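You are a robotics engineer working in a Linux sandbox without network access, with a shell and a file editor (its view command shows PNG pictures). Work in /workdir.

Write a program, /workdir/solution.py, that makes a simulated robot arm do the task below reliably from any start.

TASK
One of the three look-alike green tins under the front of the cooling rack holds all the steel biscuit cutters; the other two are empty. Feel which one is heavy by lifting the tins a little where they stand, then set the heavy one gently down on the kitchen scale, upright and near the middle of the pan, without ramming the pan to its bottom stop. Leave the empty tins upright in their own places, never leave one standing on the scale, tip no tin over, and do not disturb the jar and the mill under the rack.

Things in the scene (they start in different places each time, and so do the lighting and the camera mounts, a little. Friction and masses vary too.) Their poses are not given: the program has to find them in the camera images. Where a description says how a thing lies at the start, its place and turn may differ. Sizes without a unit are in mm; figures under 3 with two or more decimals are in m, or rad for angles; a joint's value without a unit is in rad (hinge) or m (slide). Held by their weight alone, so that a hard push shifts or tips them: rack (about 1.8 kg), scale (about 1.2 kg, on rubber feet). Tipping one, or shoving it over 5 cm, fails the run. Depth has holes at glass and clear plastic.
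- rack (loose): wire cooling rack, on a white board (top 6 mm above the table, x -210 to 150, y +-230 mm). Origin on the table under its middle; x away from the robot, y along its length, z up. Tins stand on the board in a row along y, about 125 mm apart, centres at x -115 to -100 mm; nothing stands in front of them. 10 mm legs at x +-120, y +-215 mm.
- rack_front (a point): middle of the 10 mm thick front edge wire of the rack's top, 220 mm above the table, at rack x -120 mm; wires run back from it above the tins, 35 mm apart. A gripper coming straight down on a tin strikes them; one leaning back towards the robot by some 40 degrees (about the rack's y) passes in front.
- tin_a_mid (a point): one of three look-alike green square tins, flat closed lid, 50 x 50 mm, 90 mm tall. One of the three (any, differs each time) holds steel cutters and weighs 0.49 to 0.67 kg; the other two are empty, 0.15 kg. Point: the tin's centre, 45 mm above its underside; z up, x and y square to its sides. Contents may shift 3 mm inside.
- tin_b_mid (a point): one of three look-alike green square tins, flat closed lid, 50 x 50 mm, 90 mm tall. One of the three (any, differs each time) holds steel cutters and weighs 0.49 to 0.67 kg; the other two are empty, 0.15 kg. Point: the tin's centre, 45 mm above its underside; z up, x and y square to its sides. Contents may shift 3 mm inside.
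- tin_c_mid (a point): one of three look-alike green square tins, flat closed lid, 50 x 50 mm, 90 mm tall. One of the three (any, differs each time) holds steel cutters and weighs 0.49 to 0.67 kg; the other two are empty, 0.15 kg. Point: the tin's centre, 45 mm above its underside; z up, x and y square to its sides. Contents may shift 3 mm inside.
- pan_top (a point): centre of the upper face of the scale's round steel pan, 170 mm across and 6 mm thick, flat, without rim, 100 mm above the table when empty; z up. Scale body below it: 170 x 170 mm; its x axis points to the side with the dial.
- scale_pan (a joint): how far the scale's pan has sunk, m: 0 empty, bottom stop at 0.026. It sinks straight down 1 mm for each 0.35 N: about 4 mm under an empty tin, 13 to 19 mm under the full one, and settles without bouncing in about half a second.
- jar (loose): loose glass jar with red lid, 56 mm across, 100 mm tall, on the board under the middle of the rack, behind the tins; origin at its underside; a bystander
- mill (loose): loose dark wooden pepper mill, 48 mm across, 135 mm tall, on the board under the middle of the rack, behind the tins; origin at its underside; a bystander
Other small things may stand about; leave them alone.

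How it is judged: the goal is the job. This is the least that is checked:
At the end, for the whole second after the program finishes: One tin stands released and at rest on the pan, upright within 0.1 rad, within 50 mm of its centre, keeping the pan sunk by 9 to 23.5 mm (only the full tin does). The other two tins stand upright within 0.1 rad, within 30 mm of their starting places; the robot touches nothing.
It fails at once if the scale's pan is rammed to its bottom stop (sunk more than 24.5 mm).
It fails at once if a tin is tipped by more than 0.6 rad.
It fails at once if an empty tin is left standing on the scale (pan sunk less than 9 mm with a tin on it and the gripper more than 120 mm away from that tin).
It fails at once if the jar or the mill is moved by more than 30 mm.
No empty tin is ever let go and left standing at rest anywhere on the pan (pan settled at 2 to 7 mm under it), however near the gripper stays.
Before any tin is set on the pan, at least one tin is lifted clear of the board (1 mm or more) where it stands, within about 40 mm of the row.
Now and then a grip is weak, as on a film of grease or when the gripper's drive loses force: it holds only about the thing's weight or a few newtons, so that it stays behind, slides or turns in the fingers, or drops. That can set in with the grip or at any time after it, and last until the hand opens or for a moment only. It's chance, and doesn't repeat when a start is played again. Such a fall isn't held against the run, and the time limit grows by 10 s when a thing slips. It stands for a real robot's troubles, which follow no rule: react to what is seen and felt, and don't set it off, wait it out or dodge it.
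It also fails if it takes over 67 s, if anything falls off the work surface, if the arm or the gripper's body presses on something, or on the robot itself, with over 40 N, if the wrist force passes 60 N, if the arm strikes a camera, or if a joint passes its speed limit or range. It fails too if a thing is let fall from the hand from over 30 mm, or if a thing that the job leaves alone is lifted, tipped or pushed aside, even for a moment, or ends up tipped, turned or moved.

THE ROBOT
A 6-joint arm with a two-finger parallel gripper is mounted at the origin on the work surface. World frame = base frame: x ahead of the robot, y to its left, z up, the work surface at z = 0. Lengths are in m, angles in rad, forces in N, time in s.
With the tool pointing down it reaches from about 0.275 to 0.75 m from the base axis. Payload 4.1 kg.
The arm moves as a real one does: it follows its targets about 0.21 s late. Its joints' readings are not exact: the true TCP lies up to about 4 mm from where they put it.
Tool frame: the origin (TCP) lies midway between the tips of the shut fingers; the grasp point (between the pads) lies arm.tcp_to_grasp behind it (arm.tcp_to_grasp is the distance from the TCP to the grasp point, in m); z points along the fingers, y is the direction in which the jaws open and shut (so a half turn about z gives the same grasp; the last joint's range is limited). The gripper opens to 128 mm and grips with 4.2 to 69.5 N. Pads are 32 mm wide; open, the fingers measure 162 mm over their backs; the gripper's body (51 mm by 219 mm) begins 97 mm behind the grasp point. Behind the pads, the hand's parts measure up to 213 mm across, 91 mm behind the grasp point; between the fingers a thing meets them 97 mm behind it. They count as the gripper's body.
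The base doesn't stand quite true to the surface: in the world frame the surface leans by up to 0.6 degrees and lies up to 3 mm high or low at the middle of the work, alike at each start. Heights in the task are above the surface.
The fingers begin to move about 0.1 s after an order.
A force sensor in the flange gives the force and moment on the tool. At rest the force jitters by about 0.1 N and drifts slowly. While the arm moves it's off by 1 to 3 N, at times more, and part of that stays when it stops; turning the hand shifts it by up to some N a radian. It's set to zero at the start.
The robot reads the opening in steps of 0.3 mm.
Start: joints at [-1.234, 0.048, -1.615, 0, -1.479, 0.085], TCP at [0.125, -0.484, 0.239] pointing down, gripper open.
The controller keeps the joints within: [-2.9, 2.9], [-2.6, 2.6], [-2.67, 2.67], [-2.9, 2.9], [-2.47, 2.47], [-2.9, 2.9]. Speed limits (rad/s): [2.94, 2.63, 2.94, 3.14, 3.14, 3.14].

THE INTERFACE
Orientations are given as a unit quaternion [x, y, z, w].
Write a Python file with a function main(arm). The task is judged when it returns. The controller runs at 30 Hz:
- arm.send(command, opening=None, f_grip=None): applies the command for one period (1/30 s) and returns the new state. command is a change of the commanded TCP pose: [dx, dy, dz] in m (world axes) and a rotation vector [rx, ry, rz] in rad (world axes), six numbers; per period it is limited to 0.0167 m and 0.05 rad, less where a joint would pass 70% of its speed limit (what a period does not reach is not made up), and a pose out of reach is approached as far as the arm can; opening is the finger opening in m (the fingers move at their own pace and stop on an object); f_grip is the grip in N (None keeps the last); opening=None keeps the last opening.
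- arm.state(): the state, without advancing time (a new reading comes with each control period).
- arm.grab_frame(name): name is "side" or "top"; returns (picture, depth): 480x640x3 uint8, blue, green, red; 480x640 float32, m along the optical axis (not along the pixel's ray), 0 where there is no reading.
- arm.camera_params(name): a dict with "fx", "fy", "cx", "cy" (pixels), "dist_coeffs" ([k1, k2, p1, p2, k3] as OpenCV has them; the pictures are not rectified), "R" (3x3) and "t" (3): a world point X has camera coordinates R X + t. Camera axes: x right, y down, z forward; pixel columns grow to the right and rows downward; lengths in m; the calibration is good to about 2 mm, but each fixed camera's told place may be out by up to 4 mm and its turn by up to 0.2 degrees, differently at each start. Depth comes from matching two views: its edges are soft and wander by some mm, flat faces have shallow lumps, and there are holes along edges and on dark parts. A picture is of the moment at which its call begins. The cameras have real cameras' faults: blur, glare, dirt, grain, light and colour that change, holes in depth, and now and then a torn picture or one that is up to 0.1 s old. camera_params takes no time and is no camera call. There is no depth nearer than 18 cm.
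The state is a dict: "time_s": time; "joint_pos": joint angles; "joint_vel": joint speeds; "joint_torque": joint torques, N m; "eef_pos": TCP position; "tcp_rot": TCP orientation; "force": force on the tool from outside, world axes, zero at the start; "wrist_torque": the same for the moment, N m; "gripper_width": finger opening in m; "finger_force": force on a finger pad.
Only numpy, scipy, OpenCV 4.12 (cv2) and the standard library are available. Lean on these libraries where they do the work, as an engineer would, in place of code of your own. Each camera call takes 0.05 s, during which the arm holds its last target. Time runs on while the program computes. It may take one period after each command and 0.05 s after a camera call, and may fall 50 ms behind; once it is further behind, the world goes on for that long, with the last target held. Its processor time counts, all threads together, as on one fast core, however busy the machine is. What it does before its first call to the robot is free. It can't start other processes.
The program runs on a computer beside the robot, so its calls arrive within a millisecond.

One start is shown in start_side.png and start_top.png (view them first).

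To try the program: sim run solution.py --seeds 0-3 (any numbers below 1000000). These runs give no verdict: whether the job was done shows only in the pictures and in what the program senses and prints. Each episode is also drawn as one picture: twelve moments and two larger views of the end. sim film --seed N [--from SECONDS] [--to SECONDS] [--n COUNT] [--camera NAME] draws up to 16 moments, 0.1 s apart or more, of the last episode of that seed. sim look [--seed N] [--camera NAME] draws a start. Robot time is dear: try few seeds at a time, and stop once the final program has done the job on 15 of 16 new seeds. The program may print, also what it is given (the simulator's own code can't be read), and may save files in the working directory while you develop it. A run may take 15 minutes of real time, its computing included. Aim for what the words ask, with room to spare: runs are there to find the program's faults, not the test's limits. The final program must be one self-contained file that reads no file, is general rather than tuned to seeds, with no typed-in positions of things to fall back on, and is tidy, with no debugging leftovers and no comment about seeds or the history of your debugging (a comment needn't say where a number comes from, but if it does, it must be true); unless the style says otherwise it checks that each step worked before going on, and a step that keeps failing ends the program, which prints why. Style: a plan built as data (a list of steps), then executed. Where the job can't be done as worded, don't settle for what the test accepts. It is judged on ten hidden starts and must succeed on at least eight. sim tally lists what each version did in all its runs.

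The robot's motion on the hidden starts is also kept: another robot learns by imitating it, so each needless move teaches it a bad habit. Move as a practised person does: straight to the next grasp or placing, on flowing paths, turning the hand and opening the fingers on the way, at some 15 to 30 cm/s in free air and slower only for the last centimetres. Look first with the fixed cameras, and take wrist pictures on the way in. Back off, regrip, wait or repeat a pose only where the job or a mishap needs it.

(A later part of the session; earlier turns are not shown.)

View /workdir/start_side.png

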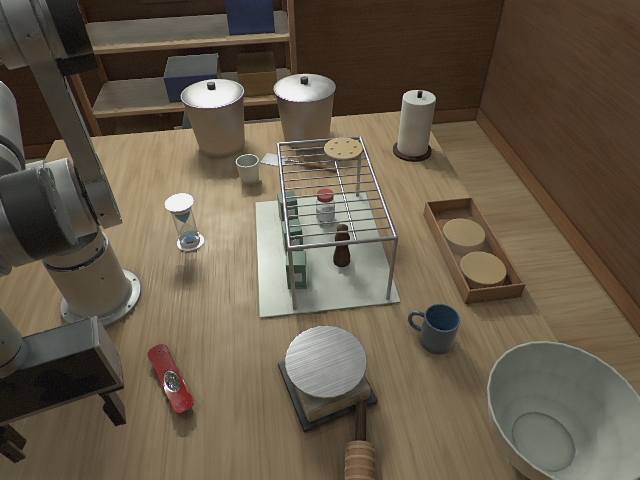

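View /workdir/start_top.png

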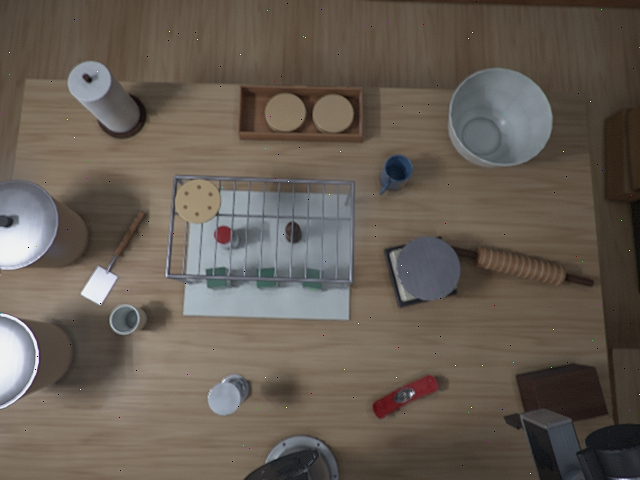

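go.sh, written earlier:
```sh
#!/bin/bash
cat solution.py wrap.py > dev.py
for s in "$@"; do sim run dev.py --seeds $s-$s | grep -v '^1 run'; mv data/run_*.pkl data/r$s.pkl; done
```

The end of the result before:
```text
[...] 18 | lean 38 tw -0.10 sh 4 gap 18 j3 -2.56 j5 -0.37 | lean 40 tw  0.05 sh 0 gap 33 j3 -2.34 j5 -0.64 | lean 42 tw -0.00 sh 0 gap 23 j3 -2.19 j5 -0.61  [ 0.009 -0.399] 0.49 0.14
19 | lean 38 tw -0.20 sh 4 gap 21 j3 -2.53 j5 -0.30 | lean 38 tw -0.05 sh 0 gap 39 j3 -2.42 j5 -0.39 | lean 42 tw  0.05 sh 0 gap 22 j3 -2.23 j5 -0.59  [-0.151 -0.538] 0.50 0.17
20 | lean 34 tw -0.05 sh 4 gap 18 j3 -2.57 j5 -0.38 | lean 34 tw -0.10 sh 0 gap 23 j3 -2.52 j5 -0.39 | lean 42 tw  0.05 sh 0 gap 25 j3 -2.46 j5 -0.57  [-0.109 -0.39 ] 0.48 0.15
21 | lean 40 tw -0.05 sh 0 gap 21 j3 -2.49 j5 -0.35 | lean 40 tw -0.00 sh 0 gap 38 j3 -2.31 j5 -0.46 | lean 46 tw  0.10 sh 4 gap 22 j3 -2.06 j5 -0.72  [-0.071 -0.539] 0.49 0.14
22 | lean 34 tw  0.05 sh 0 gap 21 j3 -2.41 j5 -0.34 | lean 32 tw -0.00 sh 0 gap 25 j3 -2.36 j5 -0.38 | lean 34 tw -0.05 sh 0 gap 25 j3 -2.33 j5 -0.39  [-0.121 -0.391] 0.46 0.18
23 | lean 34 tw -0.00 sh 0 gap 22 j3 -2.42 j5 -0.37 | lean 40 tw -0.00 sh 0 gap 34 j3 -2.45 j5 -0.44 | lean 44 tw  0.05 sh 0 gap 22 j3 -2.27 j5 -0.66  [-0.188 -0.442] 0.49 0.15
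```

```bash
cd /workdir; ./go.sh 0 7
cat > lg.py <<'E'
import pickle,sys,numpy as np
from scipy.spatial.transform import Rotation as Rot
np.set_printoptions(suppress=True,linewidth=200,precision=2)
L=pickle.load(open(f'data/r{sys.argv[1]}.pkl','rb'))['log']
a,b,k=float(sys.argv[2]),float(sys.argv[3]),int(sys.argv[4])
for s,c,o,f in L[::k]:
    if a<=s['time_s']<=b:
        R=Rot.from_quat(s['tcp_rot'])
        print('%.2f'%s['time_s'],(s['eef_pos']*1000).round(1),'dz %.1f'%(c[2]*1000),'F',s['force'],'M',R.inv().apply(s['wrist_torque']),'w %.1f ff %.1f'%(s['gripper_width']*1000,s['finger_force']),o,f)
E
python3 lg.py 0 3 30 2
```

```text
seed 0: ran (17.59 s, 0.71 s of it while the program computed)
  peaks (forces smoothed over 0.04 s; joint_speed as a share of its limit): {'wrist_N': 11.9, 'joint_speed': 0.45}
  printed:
    0.8583 [ 0.645  0.103 -0.201] [ 0.592 -0.263] [(array([ 0.517,  0.005,  0.073, -0.391,  0.663]), np.float64(0.0)), (array([ 0.54 ,  0.129,  0.072, -0.091,  0.663]), np.float64(0.0)), (array([ 0.567,  0.237,  0.071, -0.261,  0.803]), np.float64(0.0))]
    5.8583 load 1.2241215923275603 [-0.682  0.146  1.345  0.    -0.203 -0.004]
    10.2583 load 4.079983219825701 [-3.004 -0.854  4.345  0.006 -0.678  0.003]
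seed 0 drawn, picture: /workdir/pics/film_27_0.png
seed 7: ran (12.49 s, 0.71 s of it while the program computed)
  peaks (forces smoothed over 0.04 s; joint_speed as a share of its limit): {'wrist_N': 7.54, 'joint_speed': 0.42}
  printed:
    0.8583 [0.608 0.154 0.225] [ 0.497 -0.322] [(array([0.524, 0.01 , 0.073, 0.375, 0.803]), np.float64(0.0)), (array([0.505, 0.127, 0.072, 0.415, 0.628]), np.float64(0.0)), (array([0.477, 0.253, 0.071, 0.205, 0.698]), np.float64(0.004))]
    5.8917 load 5.298095739370649 [-4.359  0.185  4.518 -0.026 -1.029 -0.001]
seed 7 drawn, picture: /workdir/pics/film_28_7.png
3.02 [ 361.8 -113.2  183.7] dz -1.1 F [-3.41 -2.71 -0.23] M [-0.1  -0.68  0.  ] w 88.0 ff 0.0 0.088 None
3.09 [371.3 -98.5 181.8] dz -1.1 F [-3.    0.83 -1.73] M [-0.11 -0.72 -0.03] w 88.0 ff 0.0 0.088 None
3.16 [380.8 -83.7 179.9] dz -1.0 F [-4.05 -1.49 -3.36] M [-0.11 -0.73 -0.02] w 88.0 ff 0.0 0.088 None
3.23 [390.2 -69.  177.8] dz -1.0 F [-3.47 -3.08 -2.04] M [-0.11 -0.75  0.  ] w 88.0 ff 0.0 0.088 None
3.29 [399.6 -54.3 175.7] dz -1.3 F [-3.18 -1.79 -3.  ] M [-0.1  -0.79 -0.01] w 88.0 ff 0.0 0.088 None
3.36 [408.9 -39.6 173.7] dz -2.3 F [-3.69 -2.96 -3.26] M [-0.12 -0.82 -0.  ] w 88.0 ff 0.0 0.088 None
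3.42 [418.3 -25.2 171.4] dz -3.1 F [-4.43 -1.6  -1.81] M [-0.1  -0.85 -0.02] w 88.0 ff 0.0 0.088 None
3.49 [427.8 -11.8 168.6] dz -4.0 F [-3.47 -0.28 -3.26] M [-0.07 -0.88 -0.02] w 88.0 ff 0.0 0.088 None
3.56 [437.4  -0.4 164.6] dz -5.0 F [-3.09 -2.81 -3.09] M [-0.07 -0.89 -0.01] w 88.0 ff 0.0 0.088 None
3.62 [447.    8.4 159.1] dz -6.1 F [-4.63 -1.59 -3.94] M [-0.07 -0.91 -0.  ] w 88.0 ff 0.0 0.088 None
3.69 [456.9  14.7 152. ] dz -6.7 F [-4.09 -2.01 -2.16] M [-0.06 -0.92 -0.02] w 88.0 ff 0.0 0.088 None
3.76 [467.1  18.3 143. ] dz -6.2 F [-3.36 -1.21 -1.55] M [-0.04 -0.93 -0.01] w 88.0 ff 0.0 0.088 None
3.83 [477.1  18.9 132.2] dz -5.0 F [-2.3  -1.34 -1.89] M [-0.03 -0.89 -0.02] w 88.0 ff 0.0 0.088 None
3.89 [486.   16.7 119.6] dz -3.7 F [-2.9  -1.31 -3.87] M [-0.06 -0.92 -0.02] w 88.0 ff 0.0 0.088 None
3.96 [493.5  13.2 106.8] dz -2.7 F [-3.53 -1.06 -3.56] M [-0.08 -0.92 -0.02] w 88.0 ff 0.0 0.088 None
4.03 [499.6   9.9  95.3] dz -2.0 F [-3.84 -0.97 -3.3 ] M [-0.08 -0.94 -0.03] w 88.0 ff 0.0 0.088 None
4.09 [504.6   7.4  86.1] dz -1.8 F [-3.22 -2.35 -3.34] M [-0.1  -0.95 -0.01] w 88.0 ff 0.0 0.088 None
4.16 [508.9   5.7  79.3] dz -1.4 F [-3.38 -3.69 -3.69] M [-0.09 -0.96 -0.02] w 88.0 ff 0.0 0.088 None
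4.22 [512.7   4.6  74.5] dz -0.9 F [-3.24 -2.7  -2.88] M [-0.09 -0.93 -0.01] w 88.0 ff 0.0 0.088 None
4.29 [515.9   3.9  71. ] dz -0.4 F [-3.93 -1.71 -3.3 ] M [-0.09 -0.93 -0.01] w 88.0 ff 0.0 0.088 None
4.36 [518.6   3.4  68.5] dz -0.1 F [-3.76 -1.85 -3.85] M [-0.12 -0.94 -0.02] w 88.0 ff 0.0 0.088 None
4.42 [520.7   2.9  66.9] dz -0.0 F [-4.08 -1.78 -3.34] M [-0.1  -0.93 -0.01] w 88.0 ff 0.0 None None
4.49 [522.1   2.8  66.1] dz -0.0 F [-3.72 -1.47 -3.43] M [-0.09 -0.92 -0.02] w 88.0 ff 0.0 None None
4.56 [523.1   2.8  65.8] dz -0.0 F [-3.34 -1.36 -3.16] M [-0.1  -0.93 -0.01] w 88.0 ff 0.0 None None
4.62 [523.6   2.9  65.9] dz -0.0 F [-3.83 -2.12 -3.02] M [-0.11 -0.94 -0.  ] w 88.0 ff 0.0 0.0 40.0
4.69 [524.    2.9  66. ] dz -0.0 F [-4.1  -1.99 -2.82] M [-0.1  -0.93 -0.01] w 85.4 ff 0.0 None None
4.76 [524.1   2.9  65.9] dz -0.0 F [-3.94 -1.88 -3.09] M [-0.1  -0.93 -0.01] w 74.9 ff 0.0 None None
4.83 [524.1   2.8  65.7] dz -0.0 F [-4.06 -1.75 -3.16] M [-0.11 -0.93 -0.01] w 61.8 ff 0.0 None None
4.89 [524.2   2.8  65.5] dz -0.0 F [-4.93 -1.71  1.97] M [-0.42 -0.45 -0.14] w 49.9 ff 40.0 None None
4.96 [524.4   2.8  65.5] dz -0.0 F [-5.58 -0.82  2.4 ] M [-0.2  -0.59 -0.08] w 49.9 ff 40.0 None None
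5.03 [524.5   2.7  65.5] dz -0.0 F [-5.93 -0.87  3.01] M [-0.25 -0.52 -0.09] w 49.9 ff 40.0 None None
5.09 [524.5   2.7  65.5] dz 0.1 F [-5.69 -0.76  3.06] M [-0.23 -0.52 -0.09] w 49.9 ff 40.0 None None
5.16 [524.5   2.7  65.5] dz 0.7 F [-6.08 -0.85  3.02] M [-0.2  -0.53 -0.08] w 49.9 ff 40.0 None None
5.22 [524.5   2.7  65.5] dz 1.5 F [-5.69 -0.82  1.95] M [-0.22 -0.66 -0.06] w 49.9 ff 40.0 None None
5.29 [524.3   2.6  65.5] dz 2.0 F [-2.84 -1.18 -1.54] M [ 0.09 -0.58 -0.04] w 49.9 ff 40.0 None None
5.36 [523.2   1.6  65.8] dz 1.6 F [-3.79 -1.66 -4.62] M [-0.11 -1.17 -0.02] w 49.9 ff 40.0 None None
5.42 [522.6   1.1  67.5] dz 0.9 F [-4.   -1.96 -5.5 ] M [-0.14 -1.19 -0.01] w 49.9 ff 40.0 None None
5.49 [523.    1.4  70.9] dz 0.2 F [-3.72 -2.44 -4.52] M [-0.12 -1.17 -0.02] w 49.9 ff 40.0 None None
5.56 [524.    2.1  75. ] dz -0.0 F [-3.31 -1.79 -3.89] M [-0.1  -1.12 -0.02] w 49.9 ff 40.0 None None
5.62 [525.    2.7  78.2] dz -0.0 F [-3.86 -1.37 -4.18] M [-0.08 -1.09 -0.02] w 49.9 ff 40.0 None None
5.69 [525.3   2.9  79.7] dz -0.0 F [-3.39 -1.88 -4.16] M [-0.09 -1.11 -0.01] w 49.9 ff 40.0 None None
5.76 [524.8   2.7  79.6] dz -0.0 F [-3.51 -2.2  -4.9 ] M [-0.12 -1.17 -0.01] w 49.9 ff 40.0 None None
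5.83 [524.4   2.5  79.1] dz -0.0 F [-3.47 -2.05 -4.9 ] M [-0.12 -1.15 -0.01] w 49.9 ff 40.0 None None
5.89 [524.1   2.3  78.7] dz -0.1 F [-3.71 -1.99 -4.52] M [-0.09 -1.15 -0.01] w 49.9 ff 7.0 None 7.0
5.96 [523.9   2.2  78.5] dz -0.5 F [-3.5  -1.57 -5.01] M [-0.11 -1.15  0.  ] w 49.9 ff 7.0 None 7.0
6.03 [523.8   2.2  78.3] dz -1.1 F [-3.25 -1.64 -4.42] M [-0.1  -1.13 -0.01] w 49.9 ff 7.0 None 7.0
6.09 [523.8   2.2  78. ] dz -1.3 F [-3.33 -2.01 -4.61] M [-0.15 -1.14 -0.01] w 49.9 ff 7.0 None 7.0
6.16 [524.2   2.7  77.5] dz -1.3 F [-3.53 -1.59 -4.07] M [-0.09 -1.1  -0.01] w 49.9 ff 7.0 None 7.0
6.22 [524.4   3.   75.9] dz -1.3 F [-3.74 -2.35 -4.22] M [-0.09 -1.11 -0.  ] w 49.9 ff 7.0 None 7.0
6.29 [524.2   2.8  73.4] dz -0.9 F [-4.03 -2.51 -3.91] M [-0.1  -1.12 -0.02] w 49.9 ff 7.0 None 7.0
6.36 [523.7   2.5  70.4] dz -0.4 F [-3.43 -1.91 -4.4 ] M [-0.09 -1.12 -0.01] w 49.9 ff 7.0 None 7.0
6.42 [523.2   2.1  67.5] dz -0.1 F [-4.14 -1.97 -5.04] M [-0.1  -1.15 -0.01] w 49.9 ff 7.0 None 7.0
6.49 [522.9   1.8  65.4] dz 0.0 F [-9.03 -0.9   7.68] M [-0.34  0.01 -0.07] w 49.9 ff 7.0 None None
6.56 [523.6   1.7  65.1] dz 0.0 F [-7.85 -2.11  9.64] M [-0.53  0.17 -0.1 ] w 49.9 ff 7.0 None None
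6.62 [523.9   1.7  65.1] dz 0.0 F [-6.14 -2.45  5.1 ] M [-0.65 -0.19 -0.16] w 49.9 ff 7.0 0.088 None
6.69 [524.    2.   65.1] dz 0.0 F [-3.31 -1.85 -2.65] M [-0.1  -0.93 -0.01] w 52.5 ff 0.0 0.088 None
6.76 [524.    2.3  64.8] dz 0.0 F [-3.56 -1.66 -2.52] M [-0.09 -0.92 -0.01] w 63.0 ff 0.0 0.088 None
6.83 [523.8   2.2  64.5] dz 0.0 F [-3.42 -1.67 -2.79] M [-0.1  -0.93 -0.01] w 76.5 ff 0.0 0.088 None
6.89 [523.7   2.2  64.5] dz 0.2 F [-3.58 -1.95 -2.5 ] M [-0.1  -0.93 -0.02] w 85.1 ff 0.0 0.088 None
6.96 [523.7   2.2  64.5] dz 0.6 F [-3.69 -1.58 -3.05] M [-0.1  -0.92 -0.01] w 87.4 ff 0.0 0.088 None
7.03 [523.7   2.2  64.5] dz 1.5 F [-3.41 -1.74 -3.09] M [-0.1  -0.93 -0.01] w 87.7 ff 0.0 0.088 None
7.09 [523.1   2.   64.6] dz 2.6 F [-3.64 -1.34 -2.99] M [-0.07 -0.92 -0.02] w 88.0 ff 0.0 0.088 None
7.16 [521.3   1.8  65.4] dz 4.0 F [-2.78 -1.12 -2.53] M [-0.1  -0.92 -0.01] w 88.0 ff 0.0 0.088 None
7.22 [518.5   2.2  67.9] dz 5.2 F [-2.79 -1.76 -4.01] M [-0.1  -0.92 -0.01] w 88.0 ff 0.0 0.088 None
7.29 [514.5   3.3  72.7] dz 5.7 F [-3.5  -2.12 -4.63] M [-0.09 -0.94 -0.02] w 88.0 ff 0.0 0.088 None
7.36 [509.4   5.2  80. ] dz 5.1 F [-2.55 -2.28 -3.55] M [-0.11 -0.95 -0.01] w 88.0 ff 0.0 0.088 None
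7.42 [503.6   8.   89.7] dz 3.8 F [-4.24 -1.62 -3.65] M [-0.13 -0.95 -0.01] w 88.0 ff 0.0 0.088 None
7.49 [497.9  12.6 100.9] dz 2.6 F [-3.78 -1.77 -2.18] M [-0.13 -0.93 -0.01] w 88.0 ff 0.0 0.088 None
7.56 [493.1  18.9 112. ] dz 1.5 F [-3.19 -1.77 -3.27] M [-0.14 -0.92 -0.01] w 88.0 ff 0.0 0.088 None
7.62 [489.4  26.8 121.3] dz 0.4 F [-4.31 -2.07 -3.53] M [-0.13 -0.89 -0.01] w 88.0 ff 0.0 0.088 None
7.69 [486.6  35.7 127.6] dz -0.1 F [-4.83 -1.98 -1.96] M [-0.18 -0.91 -0.01] w 88.0 ff 0.0 0.088 None
7.76 [485.3  46.1 131.3] dz -0.1 F [-4.63 -2.05 -1.73] M [-0.18 -0.92 -0.01] w 88.0 ff 0.0 0.088 None
7.83 [485.2  57.6 132.5] dz -0.1 F [-3.95 -2.08 -3.25] M [-0.19 -0.95 -0.02] w 88.0 ff 0.0 0.088 None
7.89 [486.2  70.5 132.1] dz -1.0 F [-3.32 -1.59 -1.98] M [-0.12 -0.94 -0.01] w 88.0 ff 0.0 0.088 None
7.96 [487.9  83.8 130.7] dz -2.0 F [-4.68 -2.02 -3.  ] M [-0.11 -0.96 -0.02] w 88.0 ff 0.0 0.088 None
8.03 [490.3  96.3 129. ] dz -3.0 F [-4.53 -2.27 -3.83] M [-0.08 -0.96 -0.02] w 88.0 ff 0.0 0.088 None
8.09 [493.4 107.4 126.6] dz -4.2 F [-5.23 -1.63 -2.03] M [-0.05 -0.98 -0.02] w 88.0 ff 0.0 0.088 None
8.16 [498.1 116.4 123.5] dz -5.1 F [-5.92 -2.64 -2.41] M [-0.07 -0.97 -0.02] w 88.0 ff 0.0 0.088 None
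8.22 [503.9 123.5 118.8] dz -4.9 F [-5.44 -1.71 -1.3 ] M [-0.03 -0.96 -0.03] w 88.0 ff 0.0 0.088 None
8.29 [510.8 127.7 112. ] dz -3.8 F [-3.83 -2.05 -2.74] M [-0.03 -0.93 -0.02] w 88.0 ff 0.0 0.088 None
8.36 [517.7 129.2 103. ] dz -2.7 F [-4.87 -4.2  -2.3 ] M [-0.05 -0.92 -0.02] w 88.0 ff 0.0 0.088 None
8.43 [523.7 128.9  92.9] dz -2.0 F [-4.4  -3.04 -2.35] M [-0.07 -0.95 -0.03] w 88.0 ff 0.0 0.088 None
8.49 [528.4 127.9  83.3] dz -1.8 F [-4.52 -2.49 -2.74] M [-0.07 -0.96 -0.03] w 88.0 ff 0.0 0.088 None
8.56 [532.4 127.2  75.8] dz -1.5 F [-4.39 -3.26 -3.34] M [-0.07 -0.98 -0.03] w 88.0 ff 0.0 0.088 None
8.62 [535.9 127.   70.4] dz -1.0 F [-4.5  -4.06 -3.88] M [-0.09 -0.98 -0.03] w 88.0 ff 0.0 0.088 None
8.69 [539.1 127.1  66.7] dz -0.5 F [-4.78 -2.92 -3.07] M [-0.08 -0.96 -0.03] w 88.0 ff 0.0 0.088 None
8.76 [541.7 127.2  64. ] dz -0.1 F [-3.47 -2.26 -3.1 ] M [-0.09 -0.97 -0.02] w 88.0 ff 0.0 0.088 None
8.82 [543.7 127.2  62.6] dz -0.0 F [-4.67 -2.55 -3.83] M [-0.09 -0.97 -0.03] w 88.0 ff 0.0 None None
8.89 [545.1 127.5  62.4] dz -0.0 F [-4.91 -3.02 -3.07] M [-0.08 -0.98 -0.02] w 88.0 ff 0.0 None None
8.96 [546.2 127.9  63. ] dz -0.0 F [-4.66 -3.2  -2.88] M [-0.09 -0.96 -0.02] w 88.0 ff 0.0 None None
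9.03 [546.9 128.3  63.7] dz -0.0 F [-4.85 -3.05 -2.68] M [-0.1  -0.97 -0.02] w 88.0 ff 0.0 0.0 40.0
9.09 [547.3 128.6  64.2] dz -0.0 F [-5.27 -3.01 -2.84] M [-0.1  -0.97 -0.02] w 85.4 ff 0.0 None None
9.16 [547.5 128.7  64.4] dz -0.0 F [-4.72 -2.82 -3.1 ] M [-0.1  -0.97 -0.02] w 74.9 ff 0.0 None None
9.22 [547.7 128.7  64.5] dz -0.0 F [-5.03 -3.21 -3.35] M [-0.1  -0.98 -0.02] w 61.8 ff 0.0 None None
9.29 [547.8 128.8  64.6] dz -0.0 F [-4.75 -3.49  0.23] M [-0.25 -0.57 -0.13] w 49.9 ff 40.0 None None
9.36 [547.9 128.8  64.6] dz -0.0 F [-7.27 -1.65  1.  ] M [-0.04 -0.88 -0.08] w 49.9 ff 40.0 None None
9.43 [548.  128.8  64.6] dz -0.0 F [-7.68 -1.99  2.65] M [-0.13 -0.78 -0.11] w 49.9 ff 40.0 None None
9.49 [548.1 128.8  64.6] dz 0.1 F [-8.13 -2.32  3.78] M [-0.22 -0.67 -0.12] w 49.9 ff 40.0 None None
9.56 [548.2 128.8  64.6] dz 0.7 F [-7.57 -2.12  3.53] M [-0.26 -0.67 -0.12] w 49.9 ff 40.0 None None
9.62 [548.2 128.8  64.6] dz 1.5 F [-7.33 -2.19  2.91] M [-0.22 -0.77 -0.09] w 49.9 ff 40.0 None None
9.69 [548.  128.7  64.6] dz 2.0 F [-3.   -1.25 -2.11] M [ 0.22 -0.54 -0.07] w 49.9 ff 39.9 None None
9.76 [547.1 127.5  64.7] dz 1.6 F [-4.38 -3.09 -8.59] M [-0.11 -1.73 -0.02] w 49.9 ff 39.9 None None
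9.82 [546.2 126.4  65.9] dz 0.9 F [-4.34 -3.3  -9.21] M [-0.18 -1.77 -0.01] w 49.9 ff 39.9 None None
9.89 [546.3 126.7  69.1] dz 0.2 F [-5.67 -3.22 -8.89] M [-0.14 -1.74 -0.02] w 49.9 ff 39.9 None None
9.96 [547.3 127.6  73.3] dz 0.0 F [-5.09 -2.93 -8.57] M [-0.12 -1.64 -0.02] w 49.9 ff 39.9 None None
10.03 [548.3 128.6  76.8] dz 0.0 F [-4.58 -1.77 -8.97] M [-0.07 -1.6  -0.02] w 49.9 ff 39.9 None None
10.09 [548.8 129.   78.6] dz 0.0 F [-4.24 -2.43 -7.5 ] M [-0.07 -1.58 -0.02] w 49.9 ff 39.9 None None
10.16 [548.4 128.8  78.6] dz 0.0 F [-4.47 -2.04 -8.45] M [-0.08 -1.67 -0.03] w 49.9 ff 39.9 None None
10.22 [548.  128.4  78.1] dz 0.0 F [-4.98 -2.34 -8.08] M [-0.11 -1.68 -0.03] w 49.9 ff 39.9 None None
10.29 [547.8 128.2  77.7] dz 0.2 F [-4.39 -3.15 -8.24] M [-0.11 -1.66 -0.02] w 49.9 ff 39.9 None None
10.36 [547.6 128.1  77.5] dz 0.5 F [-4.27 -3.08 -8.12] M [-0.11 -1.65 -0.01] w 49.9 ff 39.9 None None
10.43 [547.3 128.   77.3] dz 1.4 F [-3.86 -2.77 -8.08] M [-0.09 -1.64 -0.01] w 49.9 ff 39.9 None None
10.49 [546.5 127.8  77.3] dz 2.4 F [-3.87 -3.08 -8.56] M [-0.09 -1.63 -0.01] w 49.9 ff 39.9 None None
10.56 [544.8 127.7  77.9] dz 3.6 F [-3.58 -2.72 -8.47] M [-0.09 -1.62 -0.02] w 49.9 ff 39.9 None None
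10.62 [541.7 127.7  80.1] dz 4.7 F [-2.94 -3.43 -8.85] M [-0.1  -1.64 -0.02] w 49.9 ff 39.9 None None
10.69 [537.  128.2  84.4] dz 5.7 F [-2.52 -3.4  -8.08] M [-0.12 -1.64 -0.03] w 49.9 ff 39.9 None None
10.76 [530.6 129.2  91. ] dz 6.3 F [-4.36 -4.05 -8.14] M [-0.1  -1.65 -0.02] w 49.9 ff 39.9 None None
10.82 [522.5 130.7 100. ] dz 6.0 F [-3.85 -4.69 -9.59] M [-0.12 -1.65 -0.02] w 49.9 ff 39.9 None None
10.89 [513.  132.8 111.1] dz 5.1 F [-3.   -3.82 -8.85] M [-0.1  -1.65 -0.03] w 49.9 ff 39.9 None None
10.96 [502.8 135.3 123.6] dz 4.1 F [-2.76 -2.5  -9.04] M [-0.05 -1.67 -0.01] w 49.9 ff 39.9 None None
11.03 [492.7 137.1 136.1] dz 3.3 F [-4.06 -2.99 -7.01] M [ 0.01 -1.64 -0.02] w 49.9 ff 39.9 None None
11.09 [482.9 136.8 147.4] dz 2.6 F [-4.23 -2.94 -7.77] M [ 0.06 -1.65 -0.02] w 49.9 ff 39.9 None None
11.16 [473.9 133.7 156.6] dz 1.9 F [-5.78 -0.48 -8.06] M [ 0.06 -1.65 -0.03] w 49.9 ff 39.9 None None
11.22 [465.8 127.5 163.6] dz 1.0 F [-4.57 -0.78 -7.33] M [ 0.07 -1.67 -0.02] w 49.9 ff 39.9 None None
11.29 [458.6 118.4 168.7] dz 0.7 F [-5.66 -1.76 -7.52] M [ 0.07 -1.69 -0.02] w 49.9 ff 39.9 None None
11.36 [452.5 106.4 172.3] dz 0.7 F [-5.15 -1.9  -7.39] M [ 0.08 -1.67 -0.02] w 49.9 ff 39.9 None None
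11.43 [447.5  91.5 174.6] dz 0.7 F [ -4.4   -3.39 -10.05] M [ 0.01 -1.66 -0.02] w 49.9 ff 39.9 None None
11.49 [443.   74.6 176.2] dz 0.7 F [ -4.8   -1.3  -10.46] M [-0.03 -1.66 -0.03] w 49.9 ff 39.9 None None
11.56 [438.8  56.8 177.5] dz 0.7 F [-5.35 -2.7  -7.65] M [-0.06 -1.66 -0.03] w 49.9 ff 39.9 None None
11.62 [435.   38.8 178.9] dz 0.7 F [-5.05 -3.18 -6.97] M [-0.1  -1.65 -0.02] w 49.9 ff 39.9 None None
11.69 [431.3  20.7 180.3] dz 0.7 F [-4.84 -3.87 -6.57] M [-0.11 -1.64 -0.02] w 49.9 ff 39.9 None None
11.76 [427.6   2.7 181.7] dz 0.6 F [-3.98 -3.25 -7.35] M [-0.11 -1.64 -0.03] w 49.9 ff 39.9 None None
11.82 [424.  -15.2 183.1] dz 0.6 F [-5.96 -3.08 -7.29] M [-0.12 -1.63 -0.03] w 49.9 ff 39.9 None None
11.89 [420.5 -32.7 184.5] dz 0.5 F [-3.35 -3.97 -8.53] M [-0.09 -1.55 -0.03] w 49.9 ff 39.9 None None
11.96 [416.7 -49.9 185.2] dz 0.5 F [-3.36 -3.08 -8.77] M [-0.17 -1.71 -0.02] w 49.9 ff 39.9 None None
12.03 [414.3 -66.1 186.3] dz 0.4 F [-4.91 -3.28 -8.99] M [-0.15 -1.74 -0.03] w 49.9 ff 39.9 None None
12.09 [413.8 -81.8 188.2] dz 0.3 F [-4.19 -1.88 -8.59] M [-0.14 -1.76 -0.03] w 49.9 ff 39.9 None None
12.16 [415.6 -97.1 190.4] dz 0.2 F [-5.11 -1.92 -9.06] M [-0.16 -1.75 -0.05] w 49.9 ff 39.9 None None
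12.22 [ 419.7 -112.   192.2] dz 0.1 F [-5.61 -2.48 -6.88] M [-0.17 -1.75 -0.03] w 49.9 ff 39.9 None None
12.29 [ 426.4 -126.1  193.3] dz 0.0 F [-5.49 -2.06 -8.3 ] M [-0.18 -1.74 -0.04] w 49.9 ff 39.9 None None
12.36 [ 435.7 -139.1  193.5] dz 0.0 F [-4.41 -1.4  -8.85] M [-0.2  -1.71 -0.05] w 49.9 ff 39.9 None None
12.43 [ 447.2 -150.9  193. ] dz 0.0 F [-5.87 -1.24 -7.98] M [-0.18 -1.69 -0.03] w 49.9 ff 39.9 None None
12.49 [ 460.2 -162.   192.1] dz 0.0 F [-5.74 -0.37 -8.03] M [-0.13 -1.67 -0.03] w 49.9 ff 39.9 None None
12.56 [ 474.2 -172.8  191.2] dz 0.0 F [-4.68 -0.38 -8.03] M [-0.12 -1.68 -0.04] w 49.9 ff 39.9 None None
12.62 [ 488.9 -183.6  190.6] dz 0.0 F [-4.99 -1.87 -7.85] M [-0.11 -1.67 -0.04] w 49.9 ff 39.9 None None
12.69 [ 503.9 -194.4  190.4] dz -0.0 F [-5.3  -2.79 -8.21] M [-0.11 -1.65 -0.04] w 49.9 ff 39.9 None None
12.76 [ 519.  -205.3  190.5] dz -0.2 F [-5.24 -2.27 -7.46] M [-0.11 -1.63 -0.02] w 49.9 ff 39.9 None None
12.82 [ 534.2 -216.2  190.7] dz -0.5 F [-4.59 -2.36 -8.02] M [-0.14 -1.59 -0.03] w 49.9 ff 39.9 None None
12.89 [ 548.8 -226.7  190.6] dz -0.7 F [-4.77 -3.05 -8.11] M [-0.16 -1.55 -0.03] w 49.9 ff 39.9 None None
12.96 [ 562.1 -236.3  189.9] dz -0.9 F [-3.3  -3.14 -6.51] M [-0.18 -1.5  -0.04] w 49.9 ff 39.9 None None
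13.03 [ 573.5 -244.6  188.7] dz -1.4 F [-3.   -4.37 -7.88] M [-0.19 -1.49 -0.05] w 49.9 ff 39.9 None None
13.09 [ 582.6 -251.1  186.9] dz -2.3 F [-3.02 -2.42 -7.99] M [-0.19 -1.5  -0.04] w 49.9 ff 39.9 None None
13.16 [ 589.3 -256.   184.7] dz -1.9 F [-3.08 -2.99 -7.21] M [-0.18 -1.5  -0.04] w 49.9 ff 39.9 None None
13.22 [ 593.9 -259.3  182.1] dz -1.4 F [-3.83 -3.24 -7.63] M [-0.18 -1.5  -0.03] w 49.9 ff 39.9 None None
13.29 [ 596.2 -261.1  179. ] dz -0.6 F [-3.61 -2.82 -8.25] M [-0.17 -1.53 -0.04] w 49.9 ff 39.9 None None
13.36 [ 596.9 -261.9  175.9] dz -0.2 F [-3.99 -2.34 -8.19] M [-0.13 -1.63 -0.04] w 49.9 ff 39.9 None None
13.43 [ 597.2 -262.4  173.9] dz -0.2 F [-4.36 -1.82 -7.72] M [-0.12 -1.67 -0.04] w 49.9 ff 39.9 None None
13.49 [ 597.6 -263.   173. ] dz -0.4 F [-5.11 -1.9  -8.08] M [-0.11 -1.67 -0.03] w 49.9 ff 39.9 None None
13.56 [ 598.1 -263.5  172.5] dz -0.7 F [-4.66 -2.23 -7.64] M [-0.12 -1.63 -0.04] w 49.9 ff 39.9 None None
13.62 [ 598.5 -263.9  171.9] dz -0.9 F [-4.73 -2.32 -7.97] M [-0.12 -1.63 -0.04] w 49.9 ff 39.9 None None
13.69 [ 598.8 -264.2  170.9] dz -1.0 F [-4.22 -1.85 -7.37] M [-0.12 -1.63 -0.03] w 49.9 ff 39.9 None None
13.76 [ 599.2 -264.5  169.7] dz -1.0 F [-4.14 -2.38 -7.44] M [-0.12 -1.59 -0.04] w 49.9 ff 39.9 None None
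13.82 [ 599.3 -264.7  167.8] dz -1.0 F [-4.58 -2.5  -7.45] M [-0.12 -1.59 -0.03] w 49.9 ff 39.9 None None
13.89 [ 599.1 -264.7  165.3] dz -1.0 F [-4.23 -2.25 -7.86] M [-0.11 -1.62 -0.03] w 49.9 ff 39.9 None None
13.96 [ 598.9 -264.6  162.8] dz -1.0 F [-5.48 -2.51 -5.9 ] M [-0.15 -1.45 -0.05] w 49.9 ff 39.9 None None
14.03 [ 598.9 -264.6  160.7] dz -1.0 F [-4.91 -2.06 -5.67] M [-0.05 -1.4  -0.05] w 49.9 ff 39.9 None None
14.09 [ 599.  -264.7  158.8] dz -1.0 F [-5.19 -1.81 -4.89] M [-0.09 -1.36 -0.05] w 49.9 ff 39.9 None None
14.16 [ 599.1 -264.8  157. ] dz -0.8 F [-4.8  -1.52 -4.33] M [-0.11 -1.29 -0.05] w 49.9 ff 39.9 None None
14.22 [ 599.2 -264.8  155.2] dz -0.6 F [-4.78 -1.49 -3.99] M [-0.1  -1.23 -0.06] w 49.9 ff 39.9 None None
14.29 [ 599.2 -264.8  153.4] dz -0.3 F [-4.82 -1.56 -3.27] M [-0.15 -1.12 -0.07] w 49.9 ff 39.9 None None
14.36 [ 599.1 -264.8  151.8] dz -0.1 F [-4.66 -2.3  -3.21] M [-0.16 -0.97 -0.08] w 49.9 ff 39.9 None None
14.43 [ 599.1 -264.8  150.5] dz 0.0 F [-4.17 -2.42 -3.16] M [-0.18 -0.84 -0.09] w 49.9 ff 39.9 None None
14.49 [ 599.1 -264.8  149.7] dz 0.0 F [-3.83 -2.41 -2.74] M [-0.22 -0.78 -0.11] w 49.9 ff 39.9 None None
14.56 [ 599.1 -264.8  149.4] dz 0.0 F [-3.97 -2.97 -2.51] M [-0.26 -0.8  -0.11] w 49.9 ff 40.0 None None
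14.62 [ 599.1 -264.8  149.2] dz 0.0 F [-4.18 -3.06 -2.94] M [-0.28 -0.83 -0.1 ] w 49.9 ff 40.0 None None
14.69 [ 599.1 -264.8  149.2] dz 0.0 F [-4.25 -2.89 -2.68] M [-0.33 -0.82 -0.1 ] w 49.9 ff 40.0 None None
14.76 [ 599.1 -264.8  149.2] dz 0.0 F [-3.95 -3.09 -2.79] M [-0.35 -0.78 -0.12] w 49.9 ff 40.0 None None
14.82 [ 599.1 -264.8  149.1] dz 0.0 F [-3.91 -3.03 -2.6 ] M [-0.37 -0.74 -0.13] w 49.9 ff 40.0 None None
14.89 [ 599.1 -264.8  149.1] dz 0.0 F [-3.91 -3.29 -2.34] M [-0.4  -0.7  -0.13] w 49.9 ff 40.0 None None
14.96 [ 599.1 -264.8  149. ] dz 0.0 F [-3.68 -3.2  -2.64] M [-0.43 -0.66 -0.13] w 49.9 ff 40.0 None None
15.03 [ 599.  -264.8  149. ] dz 0.0 F [-3.59 -3.58 -2.58] M [-0.42 -0.61 -0.13] w 49.9 ff 40.0 0.088 None
15.09 [ 599.  -264.8  148.9] dz 0.0 F [-3.63 -3.25 -2.42] M [-0.4  -0.6  -0.13] w 49.9 ff 40.0 0.088 None
15.16 [ 598.9 -264.7  148.7] dz 0.0 F [-4.37 -2.32 -2.83] M [-0.12 -0.93 -0.03] w 57.0 ff 0.0 0.088 None
15.22 [ 598.8 -264.6  148.5] dz 0.0 F [-4.4  -2.3  -2.35] M [-0.11 -0.94 -0.03] w 69.4 ff 0.0 0.088 None
15.29 [ 598.8 -264.6  148.5] dz 0.0 F [-4.41 -2.16 -2.66] M [-0.1  -0.94 -0.03] w 82.2 ff 0.0 0.088 None
15.36 [ 598.8 -264.6  148.5] dz 0.0 F [-4.16 -2.67 -2.63] M [-0.11 -0.93 -0.03] w 86.4 ff 0.0 0.088 None
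15.43 [ 598.8 -264.6  148.5] dz 0.2 F [-4.08 -2.62 -2.4 ] M [-0.12 -0.93 -0.03] w 87.7 ff 0.0 None None
15.49 [ 598.8 -264.6  148.5] dz 0.6 F [-4.21 -2.55 -2.81] M [-0.12 -0.93 -0.03] w 88.0 ff 0.0 None None
15.56 [ 598.7 -264.5  148.3] dz 1.5 F [-4.21 -3.16 -2.55] M [-0.12 -0.92 -0.01] w 88.0 ff 0.0 None None
15.62 [ 598.  -264.1  148.2] dz 2.6 F [-3.09 -2.31 -2.95] M [-0.11 -0.92 -0.03] w 88.0 ff 0.0 None None
15.69 [ 596.6 -263.5  148.9] dz 4.0 F [-3.3  -2.71 -3.87] M [-0.1  -0.93 -0.01] w 88.0 ff 0.0 None None
15.76 [ 593.9 -263.   151.4] dz 5.2 F [-2.33 -2.42 -3.92] M [-0.11 -0.94 -0.03] w 88.0 ff 0.0 None None
15.82 [ 589.7 -262.1  156.2] dz 6.1 F [-3.24 -2.25 -4.11] M [-0.12 -0.95 -0.03] w 88.0 ff 0.0 None None
15.89 [ 584.1 -261.   163.6] dz 6.0 F [-2.72 -2.44 -4.53] M [-0.11 -0.94 -0.03] w 88.0 ff 0.0 None None
15.96 [ 577.1 -259.5  173.5] dz 5.0 F [-3.38 -1.94 -4.45] M [-0.11 -0.95 -0.02] w 88.0 ff 0.0 None None
16.02 [ 569.4 -258.1  185.1] dz 3.8 F [-3.59 -3.52 -3.33] M [-0.11 -0.95 -0.02] w 88.0 ff 0.0 None None
16.09 [ 561.9 -256.8  197.4] dz 2.4 F [-3.36 -1.88 -2.73] M [-0.1  -0.96 -0.03] w 88.0 ff 0.0 None None
16.16 [ 555.2 -255.7  208.9] dz 1.3 F [-4.32 -2.36 -2.63] M [-0.12 -0.94 -0.03] w 88.0 ff 0.0 None None
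16.23 [ 549.8 -254.8  218.3] dz 0.5 F [-3.9  -2.57 -2.89] M [-0.11 -0.94 -0.03] w 88.0 ff 0.0 None None
16.29 [ 545.8 -254.2  224.6] dz 0.1 F [-4.1  -3.09 -2.38] M [-0.1  -0.93 -0.03] w 88.0 ff 0.0 None None
```

View /workdir/pics/film_27_0.png

```bash
cd /workdir; python3 lg.py 7 4.6 11.5 3; sim film --seed 7 --from 4 --to 7 --n 4
```

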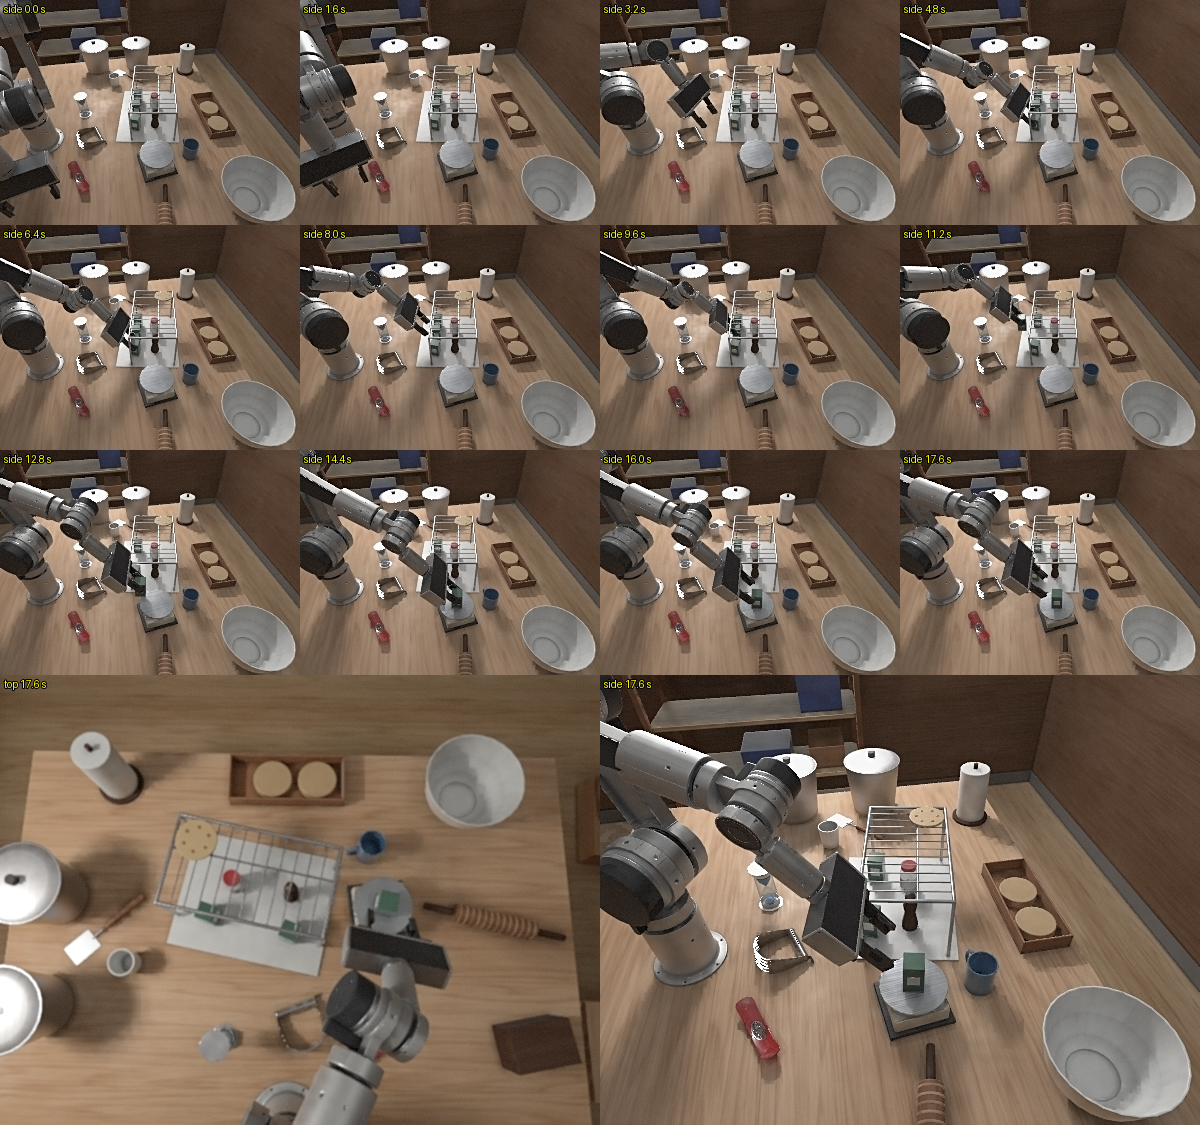

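```text
4.69 [531.9  12.1  66.9] dz 0.0 F [-4.    0.26 -0.35] M [ 0.06 -0.96 -0.05] w 88.0 ff 0.0 0.0 40.0
4.79 [532.3  12.1  67. ] dz 0.0 F [-4.3   0.3  -0.33] M [ 0.06 -0.95 -0.04] w 74.9 ff 0.0 None None
4.89 [532.4  12.1  66.7] dz 0.0 F [-4.22  0.41 -0.37] M [ 0.07 -0.96 -0.03] w 54.7 ff 0.0 None None
4.99 [532.8  12.   66.7] dz 0.0 F [-6.61  0.35  5.54] M [ 0.1  -0.45 -0.14] w 49.9 ff 40.0 None None
5.09 [532.9  12.   66.7] dz 0.0 F [-6.85  0.44  6.37] M [ 0.11 -0.31 -0.13] w 49.9 ff 40.0 None None
5.19 [532.9  12.   66.7] dz 0.7 F [-6.73  0.05  5.97] M [ 0.09 -0.36 -0.14] w 49.9 ff 40.0 None None
5.29 [532.9  12.   66.7] dz 1.7 F [-2.52 -0.84  1.07] M [-0.46 -0.46 -0.25] w 49.9 ff 40.0 None None
5.39 [531.9  11.9  67. ] dz 1.6 F [-3.67 -0.24 -7.81] M [ 0.   -2.08 -0.04] w 49.9 ff 40.0 None None
5.49 [531.   12.5  69.9] dz 0.5 F [-4.14  0.62 -8.18] M [ 0.08 -2.12 -0.05] w 49.9 ff 40.0 None None
5.59 [531.8  12.6  75.5] dz 0.0 F [-3.61  0.6  -8.55] M [ 0.04 -2.   -0.03] w 49.9 ff 40.0 None None
5.69 [532.6  12.6  79.5] dz 0.0 F [-3.17 -0.05 -7.13] M [ 0.04 -1.94 -0.03] w 49.9 ff 40.0 None None
5.79 [532.6  12.4  80.3] dz 0.0 F [-3.88  0.22 -7.12] M [ 0.04 -2.   -0.04] w 49.9 ff 40.0 None None
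5.89 [532.2  12.4  79.6] dz 0.0 F [-3.8   0.37 -7.21] M [ 0.03 -2.02 -0.05] w 49.9 ff 40.0 None None
5.99 [531.8  12.4  79.1] dz 0.6 F [-3.59  0.01 -7.26] M [ 0.04 -2.01 -0.04] w 49.9 ff 40.0 None None
6.09 [531.5  12.5  79.1] dz 1.9 F [-3.36  0.19 -7.69] M [ 0.01 -2.   -0.03] w 49.9 ff 40.0 None None
6.19 [529.8  12.5  80.5] dz 3.7 F [-2.89  0.49 -7.87] M [ 0.02 -1.99 -0.05] w 49.9 ff 40.0 None None
6.29 [524.5  12.   84.5] dz 5.4 F [-3.85  0.67 -7.52] M [-0.   -2.01 -0.04] w 49.9 ff 40.0 None None
6.39 [515.3  10.7  93.3] dz 6.4 F [-2.33  0.55 -8.45] M [-0.01 -2.03 -0.05] w 49.9 ff 40.0 None None
6.49 [502.6   8.6 107.6] dz 5.7 F [-3.25  1.9  -7.49] M [ 0.03 -2.05 -0.04] w 49.9 ff 40.0 None None
6.59 [488.4   4.9 126.5] dz 4.3 F [-3.47  0.97 -7.77] M [ 0.13 -2.03 -0.04] w 49.9 ff 40.0 None None
6.69 [476.2  -2.9 146.4] dz 3.2 F [-4.3   1.18 -7.45] M [ 0.2  -2.   -0.04] w 49.9 ff 40.0 None None
6.79 [467.  -15.3 162.7] dz 2.1 F [-4.73  0.13 -6.08] M [ 0.18 -1.96 -0.04] w 49.9 ff 40.0 None None
6.89 [460.7 -31.9 173.1] dz 1.2 F [-3.95  2.07 -7.15] M [ 0.31 -1.9  -0.03] w 49.9 ff 40.0 None None
6.99 [458.3 -53.6 179.7] dz 1.2 F [-4.77  0.51 -6.07] M [ 0.18 -2.01 -0.04] w 49.9 ff 40.0 None None
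7.09 [459.2 -78.  183.7] dz 0.9 F [-4.96  1.12 -7.37] M [ 0.12 -2.02 -0.04] w 49.9 ff 40.0 None None
7.19 [ 461.6 -103.8  186.3] dz 0.6 F [-3.81  0.6  -6.7 ] M [ 0.09 -2.03 -0.04] w 49.9 ff 40.0 None None
7.29 [ 465.1 -130.3  188.7] dz 0.3 F [-2.78  0.63 -5.98] M [ 0.08 -2.02 -0.03] w 49.9 ff 40.0 None None
7.39 [ 469.6 -157.3  191. ] dz 0.0 F [-3.69  1.22 -8.67] M [ 0.08 -2.01 -0.05] w 49.9 ff 40.0 None None
7.49 [ 474.8 -184.6  192.6] dz 0.0 F [-3.22  1.18 -7.5 ] M [ 0.05 -2.   -0.04] w 49.9 ff 40.0 None None
7.59 [ 480.6 -212.   193.2] dz -0.0 F [-3.24  1.58 -6.4 ] M [ 0.06 -1.99 -0.04] w 49.9 ff 40.0 None None
7.69 [ 486.6 -239.3  193.1] dz -0.4 F [-3.15  2.93 -8.17] M [ 0.02 -1.99 -0.04] w 49.9 ff 40.0 None None
7.79 [ 492.5 -265.5  192.5] dz -0.8 F [-2.52  0.14 -7.51] M [-0.07 -1.97 -0.04] w 49.9 ff 40.0 None None
7.89 [ 497.6 -288.   191. ] dz -1.1 F [-3.17  0.22 -6.75] M [-0.14 -1.99 -0.05] w 49.9 ff 40.0 None None
7.99 [ 501.2 -304.5  188.5] dz -2.2 F [-3.79 -1.04 -5.17] M [-0.15 -1.98 -0.04] w 49.9 ff 40.0 None None
8.09 [ 503.4 -314.5  185. ] dz -1.6 F [-3.62 -0.79 -7.11] M [-0.22 -2.   -0.05] w 49.9 ff 40.0 None None
8.19 [ 504.4 -317.8  180.3] dz -0.6 F [-3.88  0.3  -7.19] M [-0.06 -1.99 -0.05] w 49.9 ff 40.0 None None
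8.29 [ 504.6 -318.5  176.2] dz -0.1 F [-3.24 -0.3  -7.9 ] M [ 0.03 -2.06 -0.03] w 49.9 ff 40.0 None None
8.39 [ 504.9 -319.   174.3] dz -0.4 F [-3.81  0.78 -7.18] M [ 0.01 -2.   -0.03] w 49.9 ff 40.0 None None
8.49 [ 505.2 -319.6  173.2] dz -0.8 F [-3.55  0.79 -6.84] M [ 0.04 -2.01 -0.04] w 49.9 ff 40.0 None None
8.59 [ 505.4 -320.2  171.9] dz -1.0 F [-3.35  0.92 -6.3 ] M [ 0.05 -2.   -0.03] w 49.9 ff 40.0 None None
8.69 [ 505.7 -320.9  169.9] dz -1.0 F [-3.44  0.31 -6.89] M [ 0.02 -1.98 -0.04] w 49.9 ff 40.0 None None
8.79 [ 505.8 -321.2  167. ] dz -1.0 F [-3.87  0.42 -6.52] M [ 0.02 -1.99 -0.04] w 49.9 ff 40.0 None None
8.89 [ 505.5 -320.9  163.4] dz -1.0 F [-3.21  0.5  -7.47] M [ 0.04 -2.02 -0.03] w 49.9 ff 40.0 None None
8.99 [ 505.5 -320.8  160.3] dz -1.0 F [-3.65  1.01 -4.9 ] M [-0.02 -1.7  -0.07] w 49.9 ff 40.0 None None
9.09 [ 505.6 -320.8  157.6] dz -0.7 F [-3.93  1.11 -4.2 ] M [ 0.08 -1.56 -0.06] w 49.9 ff 40.0 None None
9.19 [ 505.6 -320.9  154.9] dz -0.3 F [-3.71  1.23 -3.3 ] M [ 0.07 -1.44 -0.08] w 49.9 ff 40.0 None None
9.29 [ 505.6 -320.9  152.5] dz -0.0 F [-3.69  0.31 -3.07] M [-0.04 -1.27 -0.11] w 49.9 ff 40.0 None None
9.39 [ 505.6 -320.9  151.2] dz 0.0 F [-3.56  0.46 -2.58] M [-0.11 -1.18 -0.12] w 49.9 ff 40.0 None None
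9.49 [ 505.6 -320.9  150.7] dz 0.0 F [-3.17  0.47 -2.18] M [-0.05 -1.2  -0.12] w 49.9 ff 40.0 None None
9.59 [ 505.5 -320.9  150.6] dz 0.0 F [-3.59  0.89 -2.44] M [-0.02 -1.2  -0.1 ] w 49.9 ff 40.0 None None
9.69 [ 505.5 -320.9  150.6] dz 0.0 F [-3.69  0.77 -2.09] M [-0.03 -1.18 -0.1 ] w 49.9 ff 40.0 None None
9.79 [ 505.5 -320.9  150.5] dz 0.0 F [-3.23  0.56 -2.5 ] M [-0.05 -1.14 -0.11] w 49.9 ff 40.0 None None
9.89 [ 505.5 -320.9  150.5] dz 0.0 F [-3.04  0.42 -1.89] M [-0.08 -1.11 -0.12] w 49.9 ff 40.0 None None
9.99 [ 505.5 -320.9  150.4] dz 0.0 F [-2.93  0.44 -2.24] M [-0.12 -1.06 -0.13] w 49.9 ff 40.0 0.088 None
10.09 [ 505.5 -320.9  150.4] dz 0.0 F [-3.55  0.36 -0.21] M [ 0.03 -0.94 -0.03] w 63.0 ff 0.0 0.088 None
10.19 [ 505.5 -320.9  150.4] dz 0.0 F [-3.72  0.64 -0.08] M [ 0.04 -0.95 -0.03] w 82.2 ff 0.0 0.088 None
10.29 [ 505.5 -320.9  150.4] dz 0.0 F [-3.73  1.1  -0.52] M [ 0.05 -0.95 -0.02] w 87.4 ff 0.0 0.088 None
10.39 [ 505.5 -320.9  150.4] dz 0.5 F [-3.81  0.7  -0.26] M [ 0.05 -0.95 -0.04] w 88.0 ff 0.0 None None
10.49 [ 505.3 -321.1  150.4] dz 1.8 F [-3.45  0.57 -0.72] M [ 0.04 -0.96 -0.04] w 88.0 ff 0.0 None None
10.59 [ 503.4 -320.7  151.3] dz 3.5 F [-2.71  1.06 -0.69] M [ 0.05 -0.97 -0.03] w 88.0 ff 0.0 None None
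10.69 [ 498.2 -321.3  155.5] dz 5.1 F [-3.75  1.31 -1.13] M [ 0.04 -0.99 -0.03] w 88.0 ff 0.0 None None
10.79 [ 489.1 -323.3  164.8] dz 5.3 F [-3.26  0.84 -1.5 ] M [ 0.04 -0.97 -0.03] w 88.0 ff 0.0 None None
10.89 [ 476.2 -326.8  178.5] dz 3.9 F [-4.17  1.21 -1.32] M [ 0.04 -0.96 -0.04] w 88.0 ff 0.0 None None
10.99 [ 462.2 -330.9  193.7] dz 2.1 F [-1.8   1.42 -0.8 ] M [ 0.04 -0.99 -0.03] w 88.0 ff 0.0 None None
11.09 [ 450.4 -334.8  206.9] dz 0.8 F [-3.44  0.47 -1.65] M [ 0.04 -0.97 -0.04] w 88.0 ff 0.0 None None
11.19 [ 442.4 -337.2  215.3] dz 0.1 F [-4.48  1.23 -0.11] M [ 0.03 -0.96 -0.03] w 88.0 ff 0.0 None None
picture: /workdir/pics/part_0_7.png
```

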